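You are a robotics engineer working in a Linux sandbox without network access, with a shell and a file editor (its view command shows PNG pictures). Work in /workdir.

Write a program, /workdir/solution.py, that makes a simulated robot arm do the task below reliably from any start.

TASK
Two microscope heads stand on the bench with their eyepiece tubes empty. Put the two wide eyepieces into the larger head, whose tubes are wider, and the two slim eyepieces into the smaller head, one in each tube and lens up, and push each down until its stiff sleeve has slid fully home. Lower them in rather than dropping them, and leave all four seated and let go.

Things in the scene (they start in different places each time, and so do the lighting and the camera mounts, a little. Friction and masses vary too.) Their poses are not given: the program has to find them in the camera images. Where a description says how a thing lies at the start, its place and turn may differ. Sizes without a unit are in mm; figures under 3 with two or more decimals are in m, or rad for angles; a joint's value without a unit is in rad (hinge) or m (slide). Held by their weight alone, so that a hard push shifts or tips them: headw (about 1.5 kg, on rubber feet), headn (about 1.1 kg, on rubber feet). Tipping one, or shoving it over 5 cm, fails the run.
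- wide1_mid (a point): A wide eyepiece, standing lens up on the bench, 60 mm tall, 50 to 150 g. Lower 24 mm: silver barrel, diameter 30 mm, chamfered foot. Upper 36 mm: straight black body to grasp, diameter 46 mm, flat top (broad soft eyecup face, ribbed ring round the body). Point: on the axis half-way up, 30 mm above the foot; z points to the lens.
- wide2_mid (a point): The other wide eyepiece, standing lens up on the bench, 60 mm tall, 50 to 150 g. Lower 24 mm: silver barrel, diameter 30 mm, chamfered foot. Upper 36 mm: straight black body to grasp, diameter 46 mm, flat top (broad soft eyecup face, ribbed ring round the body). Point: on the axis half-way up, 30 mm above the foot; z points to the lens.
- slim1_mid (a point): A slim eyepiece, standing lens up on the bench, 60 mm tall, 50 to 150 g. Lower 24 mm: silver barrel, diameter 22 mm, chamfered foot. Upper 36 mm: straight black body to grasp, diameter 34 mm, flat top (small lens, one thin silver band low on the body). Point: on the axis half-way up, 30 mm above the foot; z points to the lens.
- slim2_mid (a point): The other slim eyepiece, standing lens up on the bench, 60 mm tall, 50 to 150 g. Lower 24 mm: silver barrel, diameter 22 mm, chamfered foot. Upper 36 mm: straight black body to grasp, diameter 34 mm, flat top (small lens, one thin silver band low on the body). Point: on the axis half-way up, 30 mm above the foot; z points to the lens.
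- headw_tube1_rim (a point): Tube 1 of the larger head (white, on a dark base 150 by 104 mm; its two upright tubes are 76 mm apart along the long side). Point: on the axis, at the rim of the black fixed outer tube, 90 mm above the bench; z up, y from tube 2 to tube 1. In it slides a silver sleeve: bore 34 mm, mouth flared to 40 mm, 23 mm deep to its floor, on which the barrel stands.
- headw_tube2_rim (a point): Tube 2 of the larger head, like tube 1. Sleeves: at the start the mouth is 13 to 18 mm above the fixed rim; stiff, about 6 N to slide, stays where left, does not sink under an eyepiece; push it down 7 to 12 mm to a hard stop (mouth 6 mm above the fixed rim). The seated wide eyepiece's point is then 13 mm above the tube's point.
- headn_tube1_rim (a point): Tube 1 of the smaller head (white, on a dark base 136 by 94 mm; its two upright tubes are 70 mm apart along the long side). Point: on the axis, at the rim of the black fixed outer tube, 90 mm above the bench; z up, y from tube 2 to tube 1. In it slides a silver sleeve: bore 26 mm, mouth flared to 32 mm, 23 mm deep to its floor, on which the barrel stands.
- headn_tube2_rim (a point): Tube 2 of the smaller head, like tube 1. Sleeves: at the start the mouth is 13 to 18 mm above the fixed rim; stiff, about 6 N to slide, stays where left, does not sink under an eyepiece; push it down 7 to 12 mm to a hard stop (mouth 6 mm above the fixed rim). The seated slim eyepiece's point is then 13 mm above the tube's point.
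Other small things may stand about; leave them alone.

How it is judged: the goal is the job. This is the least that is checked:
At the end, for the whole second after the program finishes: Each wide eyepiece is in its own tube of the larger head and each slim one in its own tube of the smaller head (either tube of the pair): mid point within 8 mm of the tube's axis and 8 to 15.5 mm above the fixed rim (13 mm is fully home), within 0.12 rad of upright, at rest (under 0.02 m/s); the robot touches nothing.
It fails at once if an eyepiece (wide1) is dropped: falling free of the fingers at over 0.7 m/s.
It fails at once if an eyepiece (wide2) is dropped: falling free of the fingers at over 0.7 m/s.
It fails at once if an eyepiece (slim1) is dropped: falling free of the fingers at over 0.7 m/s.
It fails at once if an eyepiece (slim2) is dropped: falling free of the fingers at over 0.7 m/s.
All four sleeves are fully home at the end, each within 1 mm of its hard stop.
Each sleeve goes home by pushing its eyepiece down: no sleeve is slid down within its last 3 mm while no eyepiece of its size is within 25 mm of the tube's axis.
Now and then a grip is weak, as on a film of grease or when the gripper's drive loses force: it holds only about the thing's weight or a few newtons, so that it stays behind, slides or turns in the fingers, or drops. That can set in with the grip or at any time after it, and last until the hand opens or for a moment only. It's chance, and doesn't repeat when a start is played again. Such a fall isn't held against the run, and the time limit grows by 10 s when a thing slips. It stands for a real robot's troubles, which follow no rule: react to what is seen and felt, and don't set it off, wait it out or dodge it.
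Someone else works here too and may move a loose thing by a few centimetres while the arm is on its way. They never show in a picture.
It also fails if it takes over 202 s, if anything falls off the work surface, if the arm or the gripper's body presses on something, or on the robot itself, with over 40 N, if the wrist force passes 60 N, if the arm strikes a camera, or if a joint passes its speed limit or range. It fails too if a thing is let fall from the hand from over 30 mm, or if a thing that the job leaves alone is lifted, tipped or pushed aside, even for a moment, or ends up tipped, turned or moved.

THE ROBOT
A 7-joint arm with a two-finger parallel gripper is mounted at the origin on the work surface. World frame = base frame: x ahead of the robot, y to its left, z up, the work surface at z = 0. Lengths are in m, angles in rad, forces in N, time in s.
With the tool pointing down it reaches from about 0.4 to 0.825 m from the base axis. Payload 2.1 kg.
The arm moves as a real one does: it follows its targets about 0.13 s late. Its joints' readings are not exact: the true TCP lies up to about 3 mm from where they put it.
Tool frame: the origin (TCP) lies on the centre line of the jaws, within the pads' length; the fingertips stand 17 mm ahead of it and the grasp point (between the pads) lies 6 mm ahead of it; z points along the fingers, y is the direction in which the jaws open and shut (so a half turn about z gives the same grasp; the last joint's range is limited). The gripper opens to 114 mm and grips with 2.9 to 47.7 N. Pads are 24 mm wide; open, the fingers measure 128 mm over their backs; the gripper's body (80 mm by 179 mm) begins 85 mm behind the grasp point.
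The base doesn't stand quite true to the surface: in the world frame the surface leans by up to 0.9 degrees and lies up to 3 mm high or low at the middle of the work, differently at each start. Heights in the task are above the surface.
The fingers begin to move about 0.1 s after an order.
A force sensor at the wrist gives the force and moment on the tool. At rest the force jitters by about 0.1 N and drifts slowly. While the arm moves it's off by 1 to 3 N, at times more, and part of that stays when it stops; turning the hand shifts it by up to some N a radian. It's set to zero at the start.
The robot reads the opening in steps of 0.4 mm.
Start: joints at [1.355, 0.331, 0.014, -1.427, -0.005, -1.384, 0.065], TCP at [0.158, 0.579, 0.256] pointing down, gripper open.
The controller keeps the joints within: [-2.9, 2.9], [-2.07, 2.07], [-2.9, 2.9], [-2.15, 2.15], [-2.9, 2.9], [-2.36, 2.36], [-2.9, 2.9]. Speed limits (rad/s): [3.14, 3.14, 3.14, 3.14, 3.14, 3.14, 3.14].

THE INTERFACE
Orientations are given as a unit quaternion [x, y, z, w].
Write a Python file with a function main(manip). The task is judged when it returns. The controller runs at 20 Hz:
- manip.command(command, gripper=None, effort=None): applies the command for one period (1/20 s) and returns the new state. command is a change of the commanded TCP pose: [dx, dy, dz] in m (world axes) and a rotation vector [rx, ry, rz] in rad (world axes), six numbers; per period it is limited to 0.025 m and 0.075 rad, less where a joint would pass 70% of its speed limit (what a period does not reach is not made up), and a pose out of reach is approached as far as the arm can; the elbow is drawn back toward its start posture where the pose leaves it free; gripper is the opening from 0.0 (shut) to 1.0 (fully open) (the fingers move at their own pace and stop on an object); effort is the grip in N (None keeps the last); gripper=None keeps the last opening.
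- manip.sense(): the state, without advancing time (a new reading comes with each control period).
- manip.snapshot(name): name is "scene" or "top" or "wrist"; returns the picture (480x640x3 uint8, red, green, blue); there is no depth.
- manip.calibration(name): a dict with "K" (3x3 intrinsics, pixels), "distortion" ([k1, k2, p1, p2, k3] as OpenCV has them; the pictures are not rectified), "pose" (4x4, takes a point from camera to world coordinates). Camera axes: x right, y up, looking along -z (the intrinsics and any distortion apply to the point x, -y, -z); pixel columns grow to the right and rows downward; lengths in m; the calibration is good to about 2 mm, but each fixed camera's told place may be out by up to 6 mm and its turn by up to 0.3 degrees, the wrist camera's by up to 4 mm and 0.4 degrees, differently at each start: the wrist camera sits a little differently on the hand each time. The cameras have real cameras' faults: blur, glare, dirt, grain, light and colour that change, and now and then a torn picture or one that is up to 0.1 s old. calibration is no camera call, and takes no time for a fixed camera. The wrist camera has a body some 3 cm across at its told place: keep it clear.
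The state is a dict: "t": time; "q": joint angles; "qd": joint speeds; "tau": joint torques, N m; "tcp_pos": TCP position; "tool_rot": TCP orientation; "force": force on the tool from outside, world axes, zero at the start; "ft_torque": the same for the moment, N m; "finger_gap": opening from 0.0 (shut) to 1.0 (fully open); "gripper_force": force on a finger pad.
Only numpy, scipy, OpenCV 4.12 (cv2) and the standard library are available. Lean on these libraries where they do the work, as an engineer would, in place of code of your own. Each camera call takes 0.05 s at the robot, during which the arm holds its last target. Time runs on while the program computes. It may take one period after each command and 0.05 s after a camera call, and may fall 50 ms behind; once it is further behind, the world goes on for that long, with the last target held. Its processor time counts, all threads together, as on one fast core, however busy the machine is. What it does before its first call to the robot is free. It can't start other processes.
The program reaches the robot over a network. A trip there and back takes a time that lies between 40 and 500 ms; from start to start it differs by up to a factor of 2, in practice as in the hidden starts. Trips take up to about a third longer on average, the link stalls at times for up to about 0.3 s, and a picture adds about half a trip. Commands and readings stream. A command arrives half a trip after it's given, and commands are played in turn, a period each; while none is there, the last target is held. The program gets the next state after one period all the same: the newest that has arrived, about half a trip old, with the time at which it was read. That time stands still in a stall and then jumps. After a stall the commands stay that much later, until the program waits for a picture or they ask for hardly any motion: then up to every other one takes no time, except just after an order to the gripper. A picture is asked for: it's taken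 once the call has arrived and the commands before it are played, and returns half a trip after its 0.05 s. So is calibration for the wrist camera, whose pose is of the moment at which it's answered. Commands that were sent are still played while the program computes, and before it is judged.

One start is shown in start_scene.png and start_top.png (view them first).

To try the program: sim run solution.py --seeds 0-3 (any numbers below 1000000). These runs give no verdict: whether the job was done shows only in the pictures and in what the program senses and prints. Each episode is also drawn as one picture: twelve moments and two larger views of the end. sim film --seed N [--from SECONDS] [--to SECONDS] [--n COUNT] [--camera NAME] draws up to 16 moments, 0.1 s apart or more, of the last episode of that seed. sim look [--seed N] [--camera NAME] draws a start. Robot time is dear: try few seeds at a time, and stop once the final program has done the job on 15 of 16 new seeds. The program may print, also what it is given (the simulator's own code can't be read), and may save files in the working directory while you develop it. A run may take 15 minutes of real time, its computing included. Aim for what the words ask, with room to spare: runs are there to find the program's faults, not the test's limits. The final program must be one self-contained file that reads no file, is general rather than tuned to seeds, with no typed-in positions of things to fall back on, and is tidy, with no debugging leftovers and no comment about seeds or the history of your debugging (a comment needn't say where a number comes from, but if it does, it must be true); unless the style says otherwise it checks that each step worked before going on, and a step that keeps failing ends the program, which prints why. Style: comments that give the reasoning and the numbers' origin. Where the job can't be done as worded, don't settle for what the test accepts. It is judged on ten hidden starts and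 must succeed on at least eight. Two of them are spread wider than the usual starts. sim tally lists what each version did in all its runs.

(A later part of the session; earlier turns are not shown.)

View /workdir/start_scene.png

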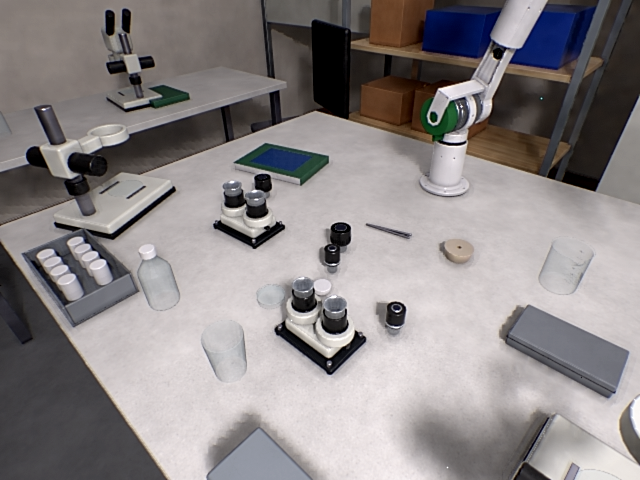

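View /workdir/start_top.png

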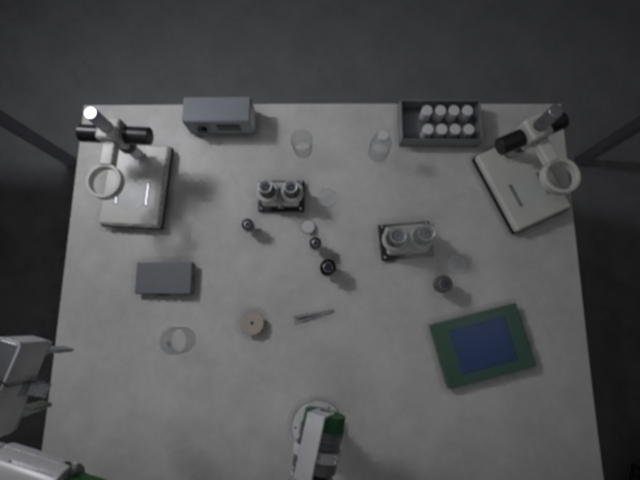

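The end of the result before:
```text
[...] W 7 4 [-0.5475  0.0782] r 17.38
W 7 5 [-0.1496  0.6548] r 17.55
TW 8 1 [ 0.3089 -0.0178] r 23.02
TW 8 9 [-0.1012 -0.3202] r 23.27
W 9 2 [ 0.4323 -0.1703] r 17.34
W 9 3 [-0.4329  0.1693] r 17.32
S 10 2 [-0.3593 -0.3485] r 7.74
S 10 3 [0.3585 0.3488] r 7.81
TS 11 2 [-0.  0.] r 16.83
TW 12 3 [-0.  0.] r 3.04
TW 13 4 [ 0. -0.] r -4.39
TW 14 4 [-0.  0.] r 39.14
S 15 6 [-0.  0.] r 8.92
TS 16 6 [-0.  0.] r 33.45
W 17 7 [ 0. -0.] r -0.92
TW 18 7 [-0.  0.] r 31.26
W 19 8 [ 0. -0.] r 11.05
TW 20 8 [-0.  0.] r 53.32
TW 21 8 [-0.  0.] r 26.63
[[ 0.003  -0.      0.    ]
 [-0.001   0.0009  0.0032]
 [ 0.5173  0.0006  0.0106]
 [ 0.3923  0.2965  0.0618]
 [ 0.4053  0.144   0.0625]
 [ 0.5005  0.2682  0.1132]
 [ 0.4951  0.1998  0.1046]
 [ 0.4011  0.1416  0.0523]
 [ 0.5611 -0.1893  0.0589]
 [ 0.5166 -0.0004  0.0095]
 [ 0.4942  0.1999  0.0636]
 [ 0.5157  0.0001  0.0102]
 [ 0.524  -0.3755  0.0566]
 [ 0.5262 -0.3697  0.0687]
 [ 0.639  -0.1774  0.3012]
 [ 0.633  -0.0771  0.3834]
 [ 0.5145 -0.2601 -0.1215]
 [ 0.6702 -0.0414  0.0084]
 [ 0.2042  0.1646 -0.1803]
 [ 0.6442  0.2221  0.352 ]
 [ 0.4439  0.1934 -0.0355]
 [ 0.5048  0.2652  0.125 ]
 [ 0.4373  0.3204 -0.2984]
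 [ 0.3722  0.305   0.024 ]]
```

```bash
cd /workdir; mkdir -p src; cat > src/1_head.py <<'E'
"""Seat four eyepieces in the tubes of two microscope heads.

Everything is measured with the wrist camera, because glare on the fixed cameras can hide a whole
head. The plan: survey the bench, calibrate the camera's place on the hand, then for each eyepiece
look, grasp, look at the tube, lower it in, push to the hard stop by feel, let go and check.
Units are m, rad, N and s.
"""
from dataclasses import dataclass, field
from functools import lru_cache
from itertools import combinations

import cv2
import numpy as np
from scipy.ndimage import gaussian_filter1d
from scipy.optimize import least_squares
from scipy.spatial.transform import Rotation

cv2.setNumThreads(1)  # all threads' processor time counts, so more of them gain nothing


@dataclass(frozen=True)
class Size:
    """One size of eyepiece and the head that takes it."""
    name: str
    body: float      # radius of the black body
    barrel: float    # radius of the silver barrel
    bore: float      # radius of the sleeve's bore
    spacing: float   # between the head's tubes
    base: tuple      # length and width of the head's base
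    lens: float      # radius of the bright ring round the lens (measured in wrist pictures)
    lip: float       # radius of the sleeve's bright lip (measured in wrist pictures)


WIDE = Size("wide", 0.023, 0.015, 0.017, 0.076, (0.150, 0.104), 0.0132, 0.0212)
SLIM = Size("slim", 0.017, 0.011, 0.013, 0.070, (0.136, 0.094), 0.0078, 0.0172)
SIZES = (WIDE, SLIM)

# From the task's description.
HEIGHT = 0.060           # of an eyepiece
BODY_LENGTH = 0.036
SLEEVE_DEPTH = 0.023
MOUTH_START = 0.1055     # fixed rim at 90 mm plus the middle of 13 to 18 mm
MOUTH_HOME = 0.096
SEATED_TOP = MOUTH_HOME - SLEEVE_DEPTH + HEIGHT
PERIOD = 0.05
FULL_GAP = 0.114
TIP = 0.017              # fingertips ahead of the TCP
TIME_LIMIT = 202.0

UP = np.array([0.0, 0.0, 1.0])


class StepFailed(Exception):
    """A step did not work; the message says why."""


def unit(angle):
    """The horizontal unit vector(s) at a heading."""
    return np.stack([np.cos(angle), np.sin(angle), np.zeros_like(angle)], axis=-1)


def heading(v):
    return np.arctan2(v[1], v[0])


def wrap(angle):
    return (angle + np.pi) % (2 * np.pi) - np.pi


def at_height(p, z):
    return np.array([p[0], p[1], z])


def apart(a, b):
    """Horizontal distance."""
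    return np.linalg.norm((np.asarray(a) - b)[..., :2], axis=-1)


def pointing_down(yaw):
    """Tool z down, tool x (the camera's side of the hand) toward the heading yaw."""
    return Rotation.from_euler("xz", [np.pi, yaw])


E
cat > src/2_arm.py <<'E'
# ---------------------------------------------------------------------------------------------
# The arm and its camera
# ---------------------------------------------------------------------------------------------

class Arm:
    """Turns absolute poses into the controller's increments, and takes posed pictures."""

    def __init__(self, manip):
        self.manip = manip
        told = manip.calibration("wrist")
        self.state = manip.sense()
        self.target, self.target_rot = self.pos, self.rot
        self.K = np.array(told["K"])
        self.undistort = cv2.initUndistortRectifyMap(
            self.K, np.array(told["distortion"]), None, self.K, (640, 480), cv2.CV_32FC1)
        # The told mount is fixed on the hand, so one call does for the whole run. It is kept in
        # the tool frame, with OpenCV's camera axes.
        pose = np.array(told["pose"])
        self.mount = self.rot.inv().apply(pose[:3, 3] - self.pos)
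        self.mount_rot = self.rot.inv() * Rotation.from_matrix(pose[:3, :3] * [1, -1, -1])

    pos = property(lambda self: np.array(self.state["tcp_pos"]))
    rot = property(lambda self: Rotation.from_quat(self.state["tool_rot"]))
    force = property(lambda self: np.array(self.state["force"]))
    gap = property(lambda self: self.state["finger_gap"] * FULL_GAP)
    time = property(lambda self: self.state["t"])
    yaw = property(lambda self: heading(self.target_rot.apply([0, 1, 0])) + np.pi / 2)

    def step(self, pos=None, rot=None, **gripper):
        pos = self.target if pos is None else np.array(pos)
        rot = self.target_rot if rot is None else rot
        change = np.r_[pos - self.target, (rot * self.target_rot.inv()).as_rotvec()]
        self.state = self.manip.command(change, **gripper)
        self.target, self.target_rot = pos, rot

    def hold(self, seconds):
        """Stay put, and return the mean force over the last quarter second."""
        forces = []
        for _ in range(max(1, round(seconds / PERIOD))):
            self.step()
            forces.append(self.force)
        return np.mean(forces[-5:], axis=0)

    def jaws(self, gap, effort=None):
        self.step(gripper=float(np.clip(gap / FULL_GAP, 0, 1)), effort=effort)

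    def move(self, pos, yaw=None, speed=0.4, accel=1.2):
        """A straight move with a smooth start and stop."""
        start, start_yaw = self.target, self.yaw
        turn = 0.0
        if yaw is not None:
            # The last joint is centred when tool x points away from the base: never turn through
            # the opposite heading.
            here, there = heading(start), heading(pos)
            turn = wrap(yaw - there) + there - wrap(start_yaw - here) - here
        length = np.linalg.norm(pos - start)
        # A half-cosine over time T peaks at pi/2 * length/T and accelerates at 4.9 * length/T^2.
        # 1.35 rad/s stays inside the controller's 1.5 rad/s, so no increment is clipped.
        seconds = max(np.pi / 2 * max(length / speed, abs(turn) / 1.35),
                      np.sqrt(4.9 * max(length / accel, abs(turn) / 6.0)))
        count = int(seconds / PERIOD) + 1
        for share in (1 - np.cos(np.linspace(0, np.pi, count + 1)[1:])) / 2:
            self.step(start + share * (pos - start), pointing_down(start_yaw + share * turn))

    def look(self, settle=0.4):
        """A wrist picture at rest. Settling covers the 0.13 s lag and a picture 0.1 s old."""
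        self.hold(settle)
        picture = self.manip.snapshot("wrist")
        self.state = self.manip.sense()
        grey = cv2.remap(picture.mean(axis=2, dtype=np.float32), *self.undistort, cv2.INTER_CUBIC,
                         borderMode=cv2.BORDER_REPLICATE)
        view = View(grey, self.K, self.pos + self.rot.apply(self.mount), self.rot * self.mount_rot)
        for side in (-1, 1):
            finger = [(x, side * (self.gap / 2 + y), z) for x in (-0.015, 0.015)
                      for z, thick in ((TIP + 0.003, 0.010), (-0.08, 0.025)) for y in (-0.003, thick)]
            view.hide(self.pos + self.rot.apply(finger))
        return view

    def resync(self):
        """Take the reading at rest as the controller's target, which it does not tell."""
        self.target, self.target_rot = self.pos, self.rot


E
cat > src/3_vision.py <<'E'
# ---------------------------------------------------------------------------------------------
# Vision
# ---------------------------------------------------------------------------------------------

CELL = 0.001  # of a plan view: about one pixel at the survey's height


class View:
    """An undistorted picture and its pose.

    Exposure runs from nearly black to clipped, so it is kept as log brightness, in which contrast
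    hardly depends on the light. The floor of 6% of the median keeps grain down in the blacks.
    """

    def __init__(self, grey, K, centre, rot):
        self.log = np.log(np.maximum(grey, 0) / max(float(np.median(grey[::4, ::4])), 1.0) + 0.06)
        self.centre = centre
        self.P = K @ rot.inv().as_matrix() @ np.c_[np.eye(3), -centre]
        self.clear = np.zeros(grey.shape, np.float32)
        self.clear[6:425, 8:-8] = 1  # without the rim of the picture and the gripper's body

    def pixels(self, points):
        h = np.asarray(points) @ self.P[:, :3].T + self.P[:, 3]
        return (h[..., :2] / h[..., 2:]).astype(np.float32)

    def hide(self, points):
        cv2.fillConvexPoly(self.clear, cv2.convexHull(self.pixels(points).astype(np.int32)), 0)

    def sample(self, points):
        """Log brightness at a 2-D array of world points; NaN where the view is blocked."""
        uv = self.pixels(points)
        seen = cv2.remap(self.clear, uv, None, cv2.INTER_NEAREST) > 0
        return np.where(seen, cv2.remap(self.log, uv, None, cv2.INTER_CUBIC), np.nan)

    def along_ray(self, point, z):
        """The point at height z that is seen in line with the given one."""
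        ray = point - self.centre
        return self.centre + ray * (z - self.centre[2]) / ray[2]


class Grid:
    """A rectangle of the bench in plan: columns along x, rows along y."""

    def __init__(self, middle, half_x, half_y):
        self.origin = np.array([middle[0] - half_x, middle[1] - half_y])
        self.shape = (int(2 * half_y / CELL), int(2 * half_x / CELL))

    def plan(self, view, image, z):
        """The image as it would lie on the level z, where level circles look round."""
        lift = np.array([[CELL, 0, self.origin[0]], [0, CELL, self.origin[1]], [0, 0, z], [0, 0, 1]])
        return cv2.warpPerspective(image, view.P @ lift, self.shape[::-1],
                                   flags=cv2.INTER_LINEAR | cv2.WARP_INVERSE_MAP)

    def distance(self, point):
        rows, cols = np.ogrid[:self.shape[0], :self.shape[1]]
        x, y = (point[:2] - self.origin) / CELL
        return CELL * np.hypot(np.float32(cols - x), np.float32(rows - y))

    def peaks(self, score, z, least):
        """(score, point) of the local maxima, best first."""
        top = (score >= cv2.dilate(score, np.ones((15, 15), np.uint8))) & (score > least)
        found = [(float(score[r, c]), at_height(self.origin + CELL * np.array([c, r]), z))
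                 for r, c in np.argwhere(top)]
        return sorted(found, key=lambda peak: -peak[0])


@lru_cache
def ring_kernels(radius, order):
    """A thin ring of unit sum, times the cosine and the sine of order * angle."""
    reach = int(radius / CELL) + 3
    y, x = np.mgrid[-reach:reach + 1, -reach:reach + 1]
    ring = np.exp(-(np.hypot(x, y) - radius / CELL) ** 2)
    return [np.float32(ring / ring.sum() * f(order * np.arctan2(y, x))) for f in (np.cos, np.sin)]


def circle_score(view, grid, z, radius, ridge):
    """For each centre, the share of a circle that is a bright line (ridge) or a dark disc's edge.

    Only the direction of the picture's structure counts once it is stronger than the grain, so a
    dim ring scores like a bright one and a glint cannot outvote it.
    """
    plan = cv2.GaussianBlur(grid.plan(view, view.log, z), (0, 0), 0.6)
    weight = grid.plan(view, view.clear, z)
    if ridge:
        xx, yy, xy = (cv2.Sobel(plan, -1, *d, scale=-0.25) for d in ((2, 0), (0, 2), (1, 1)))
        a, b, grain = xx - yy, 2 * xy, 0.02
        weight = weight * (xx + yy > 0)
    else:
        a, b = (cv2.Sobel(plan, -1, *d, scale=0.125) for d in ((1, 0), (0, 1)))
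        grain = 0.04
    weight = weight / (cv2.magnitude(a, b) + grain)
    ka, kb = ring_kernels(radius, 2 if ridge else 1)
    return cv2.filter2D(a * weight, -1, ka) + cv2.filter2D(b * weight, -1, kb)


def both(a, b):
    """High only where both scores are."""
    return np.sqrt(np.maximum(a, 0) * np.maximum(b, 0))


def eyepiece_score(view, grid, size, z):
    """An eyepiece from above: a bright lens ring in a dark disc."""
    return both(circle_score(view, grid, z, size.lens, True),
                circle_score(view, grid, z, size.body, False))


def tube_score(view, grid, size, z):
    """An empty sleeve from above: a bright lip over a dark floor."""
    return both(circle_score(view, grid, z, size.lip, True),
                circle_score(view, grid, z - SLEEVE_DEPTH, size.bore, False))


def fit_ring(view, centre, radius):
    """Fit a level bright ring to a fraction of a pixel: its centre, radius and share seen."""
    spokes = unit(np.linspace(0, 2 * np.pi, 64, endpoint=False))
    offsets = np.linspace(-0.005, 0.005, 101)
    share = 0.0
    for span in (0.002, 0.0012):
        profiles = view.sample(centre + spokes[:, None] * (radius + offsets)[:, None])
        near = abs(offsets) <= span
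        ridge = -gaussian_filter1d(profiles, 7, axis=1, order=2)[:, near]  # the lines are ~1.5 mm
        best = np.nan_to_num(ridge).argmax(axis=1)
        good = np.isfinite(ridge).all(axis=1) & (best > 0) & (best < near.sum() - 1)
        if good.sum() < 16:
            return centre, radius, 0.0
        points = (centre + spokes * (radius + offsets[near][best])[:, None])[good, :2]
        fit = least_squares(lambda v: np.linalg.norm(points - v[:2], axis=1) - v[2],
                            [*centre[:2], radius], loss="cauchy", f_scale=0.0005, x_scale=0.001)
        centre, radius = at_height(fit.x, centre[2]), fit.x[2]
        share = np.sum(abs(fit.fun) < 0.0006) / len(spokes)
    return centre, radius, share


def base_score(views, size, middle, angle):
    """The share of a head's base outline that is seen to be darker inside than out."""
    along, across = unit(angle), unit(angle + np.pi / 2)
    length, width = size.base
    run = np.linspace(-0.45, 0.45, 10)[:, None, None]
    offsets = np.arange(-6, 7)[:, None] * CELL
    points = at_height(middle, 0.01) + np.concatenate([
        side * (depth / 2 + offsets) * normal + run * span * tangent for side in (-1, 1)
        for normal, depth, tangent, span in ((along, length, across, width),
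                                             (across, width, along, length))])
    scores = []
    for view in views:
        profiles = view.sample(points)
        rise = np.nan_to_num(profiles[:, 4:] - profiles[:, :-4]).max(axis=1)
        scores.append(np.clip(rise / 0.5, 0, 1).mean())
    return max(scores)


def fuse(views, grid, score, size, z):
    """The best score that any of the views gives each place."""
    fused = np.zeros(grid.shape, np.float32)
    for view in views:
        fused = np.maximum(fused, score(view, grid, size, z))
    return fused


def find_heads(views, grid, size):
    """(score, two mouths) of what may be the empty head of a size, best first."""
    tubes = grid.peaks(fuse(views, grid, tube_score, size, MOUTH_START), MOUTH_START, 0.25)[:30]
    found = [((sa + sb) / 4 + base_score(views, size, (a + b) / 2, heading(a - b)) / 2, [a, b])
             for (sa, a), (sb, b) in combinations(tubes, 2)
             if abs(apart(a, b) - size.spacing) < 0.006]
    return sorted(found, key=lambda head: -head[0])


E
cat > harness.py <<'E'

import pickle as _pk, traceback as _tb
_main=main
class _Rec:
    def __init__(s,m): s.m=m; s.log=[]; s.pics=[]; s.cal={}
    def command(s,c,**k):
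        st=s.m.command(c,**k); s.log.append((st,c,k)); return st
    def sense(s): return s.m.sense()
    def calibration(s,n):
        s.cal[n]=(s.m.calibration(n),s.m.sense()); return s.cal[n][0]
    def snapshot(s,n):
        im=s.m.snapshot(n); s.pics.append((n,im,s.m.sense())); return im
def main(m):
    r=_Rec(m); tag='%06d'%(abs(r.calibration('top')['pose'][0][3])*1e6); print('tag',tag)
    try: _main(r)
    except Exception: _tb.print_exc(); print(_tb.format_exc())
    finally: _pk.dump((r.cal,r.pics,r.log),open('d/r_%s.pkl'%tag,'wb'))
E
cat > t_main.py <<'E'
def main(manip):
    arm=Arm(manip); views=[]
    for i,(r,a) in enumerate([(.56,.56),(.72,.25),(.72,-.25),(.56,-.56),(.55,-.19),(.55,.19)]):
        arm.move(at_height(r*unit(a)-pointing_down(a).apply(arm.mount),.33),a)
        views.append(arm.look(.9 if i==0 else .3))
        if i==0: arm.resync()
    print(arm.time)
    g=Grid((.55,0),.3,.52)
    for s in SIZES:
        print(s.name,[(round(a,2),p[:2].round(3).tolist()) for a,p in g.peaks(fuse(views,g,eyepiece_score,s,HEIGHT),HEIGHT,.3)[:4]])
        H=find_heads(views,g,s)
        print(s.name,[(round(float(a),2),np.mean(p,0)[:2].round(3).tolist()) for a,p in H[:4]])
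    arm.hold(.1);print(arm.time)
E
cat src/[123]*.py t_main.py harness.py > t.py; sim run t.py --seeds 1-6 | grep -v -e peaks -e printed -e drawn
```

```text
seed 1: ran (16.81 s, 2.05 s of it while the program computed)
    tag 267748
    13.0
    wide [(0.84, [0.389, 0.3]), (0.72, [0.563, -0.186]), (0.53, [0.494, 0.289]), (0.51, [0.493, 0.274])]
    wide [(0.84, [0.656, -0.121]), (0.66, [0.648, -0.123]), (0.54, [0.499, 0.233]), (0.49, [0.648, -0.134])]
    slim [(0.88, [0.403, 0.148]), (0.83, [0.527, -0.372]), (0.69, [0.636, -0.079]), (0.6, [0.667, -0.155])]
    slim [(0.87, [0.495, 0.238]), (0.69, [0.489, 0.236]), (0.62, [0.657, -0.115]), (0.57, [0.508, 0.234])]
    15.15
seed 2: ran (17.28 s, 2.83 s of it while the program computed)
    tag 260586
    12.7083
    wide [(0.84, [0.456, -0.071]), (0.78, [0.48, -0.247]), (0.54, [0.598, -0.103]), (0.53, [0.601, -0.123])]
    wide [(0.81, [0.528, 0.192]), (0.49, [0.484, 0.138]), (0.48, [0.54, 0.202]), (0.45, [0.526, -0.203])]
    slim [(0.85, [0.412, 0.113]), (0.77, [0.561, 0.336]), (0.57, [0.514, 0.16]), (0.55, [0.502, 0.154])]
    slim [(0.81, [0.584, -0.136]), (0.61, [0.592, -0.139]), (0.46, [0.582, -0.073]), (0.44, [0.552, 0.266])]
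    15.6583
seed 3: ran (16.72 s, 2.88 s of it while the program computed)
    tag 258489
    12.1667
    wide [(0.81, [0.426, 0.207]), (0.79, [0.503, 0.161]), (0.59, [0.484, -0.188]), (0.52, [0.494, -0.278])]
    wide [(0.87, [0.486, -0.238]), (0.62, [0.672, 0.057]), (0.53, [0.506, -0.312]), (0.53, [0.521, -0.298])]
    slim [(0.89, [0.526, -0.349]), (0.88, [0.429, -0.053]), (0.72, [0.484, -0.191]), (0.64, [0.49, -0.274])]
    slim [(0.79, [0.672, 0.057]), (0.6, [0.492, -0.233]), (0.58, [0.486, -0.232]), (0.47, [0.524, -0.3])]
    15.1583
seed 4: ran (15.38 s, 2.18 s of it while the program computed)
    tag 264392
    11.575
    wide [(0.83, [0.453, -0.167]), (0.83, [0.496, 0.06]), (0.51, [0.604, -0.15]), (0.5, [0.611, -0.115])]
    wide [(0.83, [0.61, 0.161]), (0.6, [0.59, -0.164]), (0.56, [0.596, -0.16]), (0.49, [0.588, -0.146])]
    slim [(0.88, [0.507, -0.089]), (0.85, [0.391, 0.197]), (0.62, [0.617, 0.198]), (0.6, [0.592, 0.121])]
    slim [(0.81, [0.59, -0.164]), (0.61, [0.598, -0.162]), (0.58, [0.564, -0.115]), (0.45, [0.574, 0.1])]
    13.875
seed 5: ran (15.6 s, 2.62 s of it while the program computed)
    tag 262712
    11.375
    wide [(0.71, [0.581, 0.079]), (0.68, [0.523, -0.321]), (0.54, [0.655, 0.217]), (0.52, [0.524, 0.033])]
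    wide [(0.85, [0.57, -0.135]), (0.64, [0.579, -0.137]), (0.59, [0.578, -0.138]), (0.49, [0.631, 0.118])]
    slim [(0.87, [0.55, 0.252]), (0.85, [0.415, -0.102]), (0.63, [0.557, -0.173]), (0.59, [0.567, -0.093])]
    slim [(0.83, [0.644, 0.182]), (0.67, [0.572, -0.135]), (0.6, [0.65, 0.183]), (0.49, [0.551, -0.085])]
    14.1083
seed 6: ran (17.28 s, 2.67 s of it while the program computed)
    tag 302668
    12.8833
    wide [(0.88, [0.548, 0.349]), (0.79, [0.53, -0.067]), (0.46, [0.667, -0.157]), (0.45, [0.599, 0.21])]
    wide [(0.8, [0.589, 0.16]), (0.48, [0.568, 0.09]), (0.39, [0.578, 0.176]), (0.34, [0.537, 0.025])]
    slim [(0.84, [0.446, -0.199]), (0.84, [0.483, 0.029]), (0.62, [0.575, 0.12]), (0.43, [0.58, 0.2])]
    slim [(0.83, [0.661, -0.191]), (0.61, [0.667, -0.19]), (0.61, [0.586, 0.157]), (0.38, [0.563, 0.092])]
    15.6417
6 run
```

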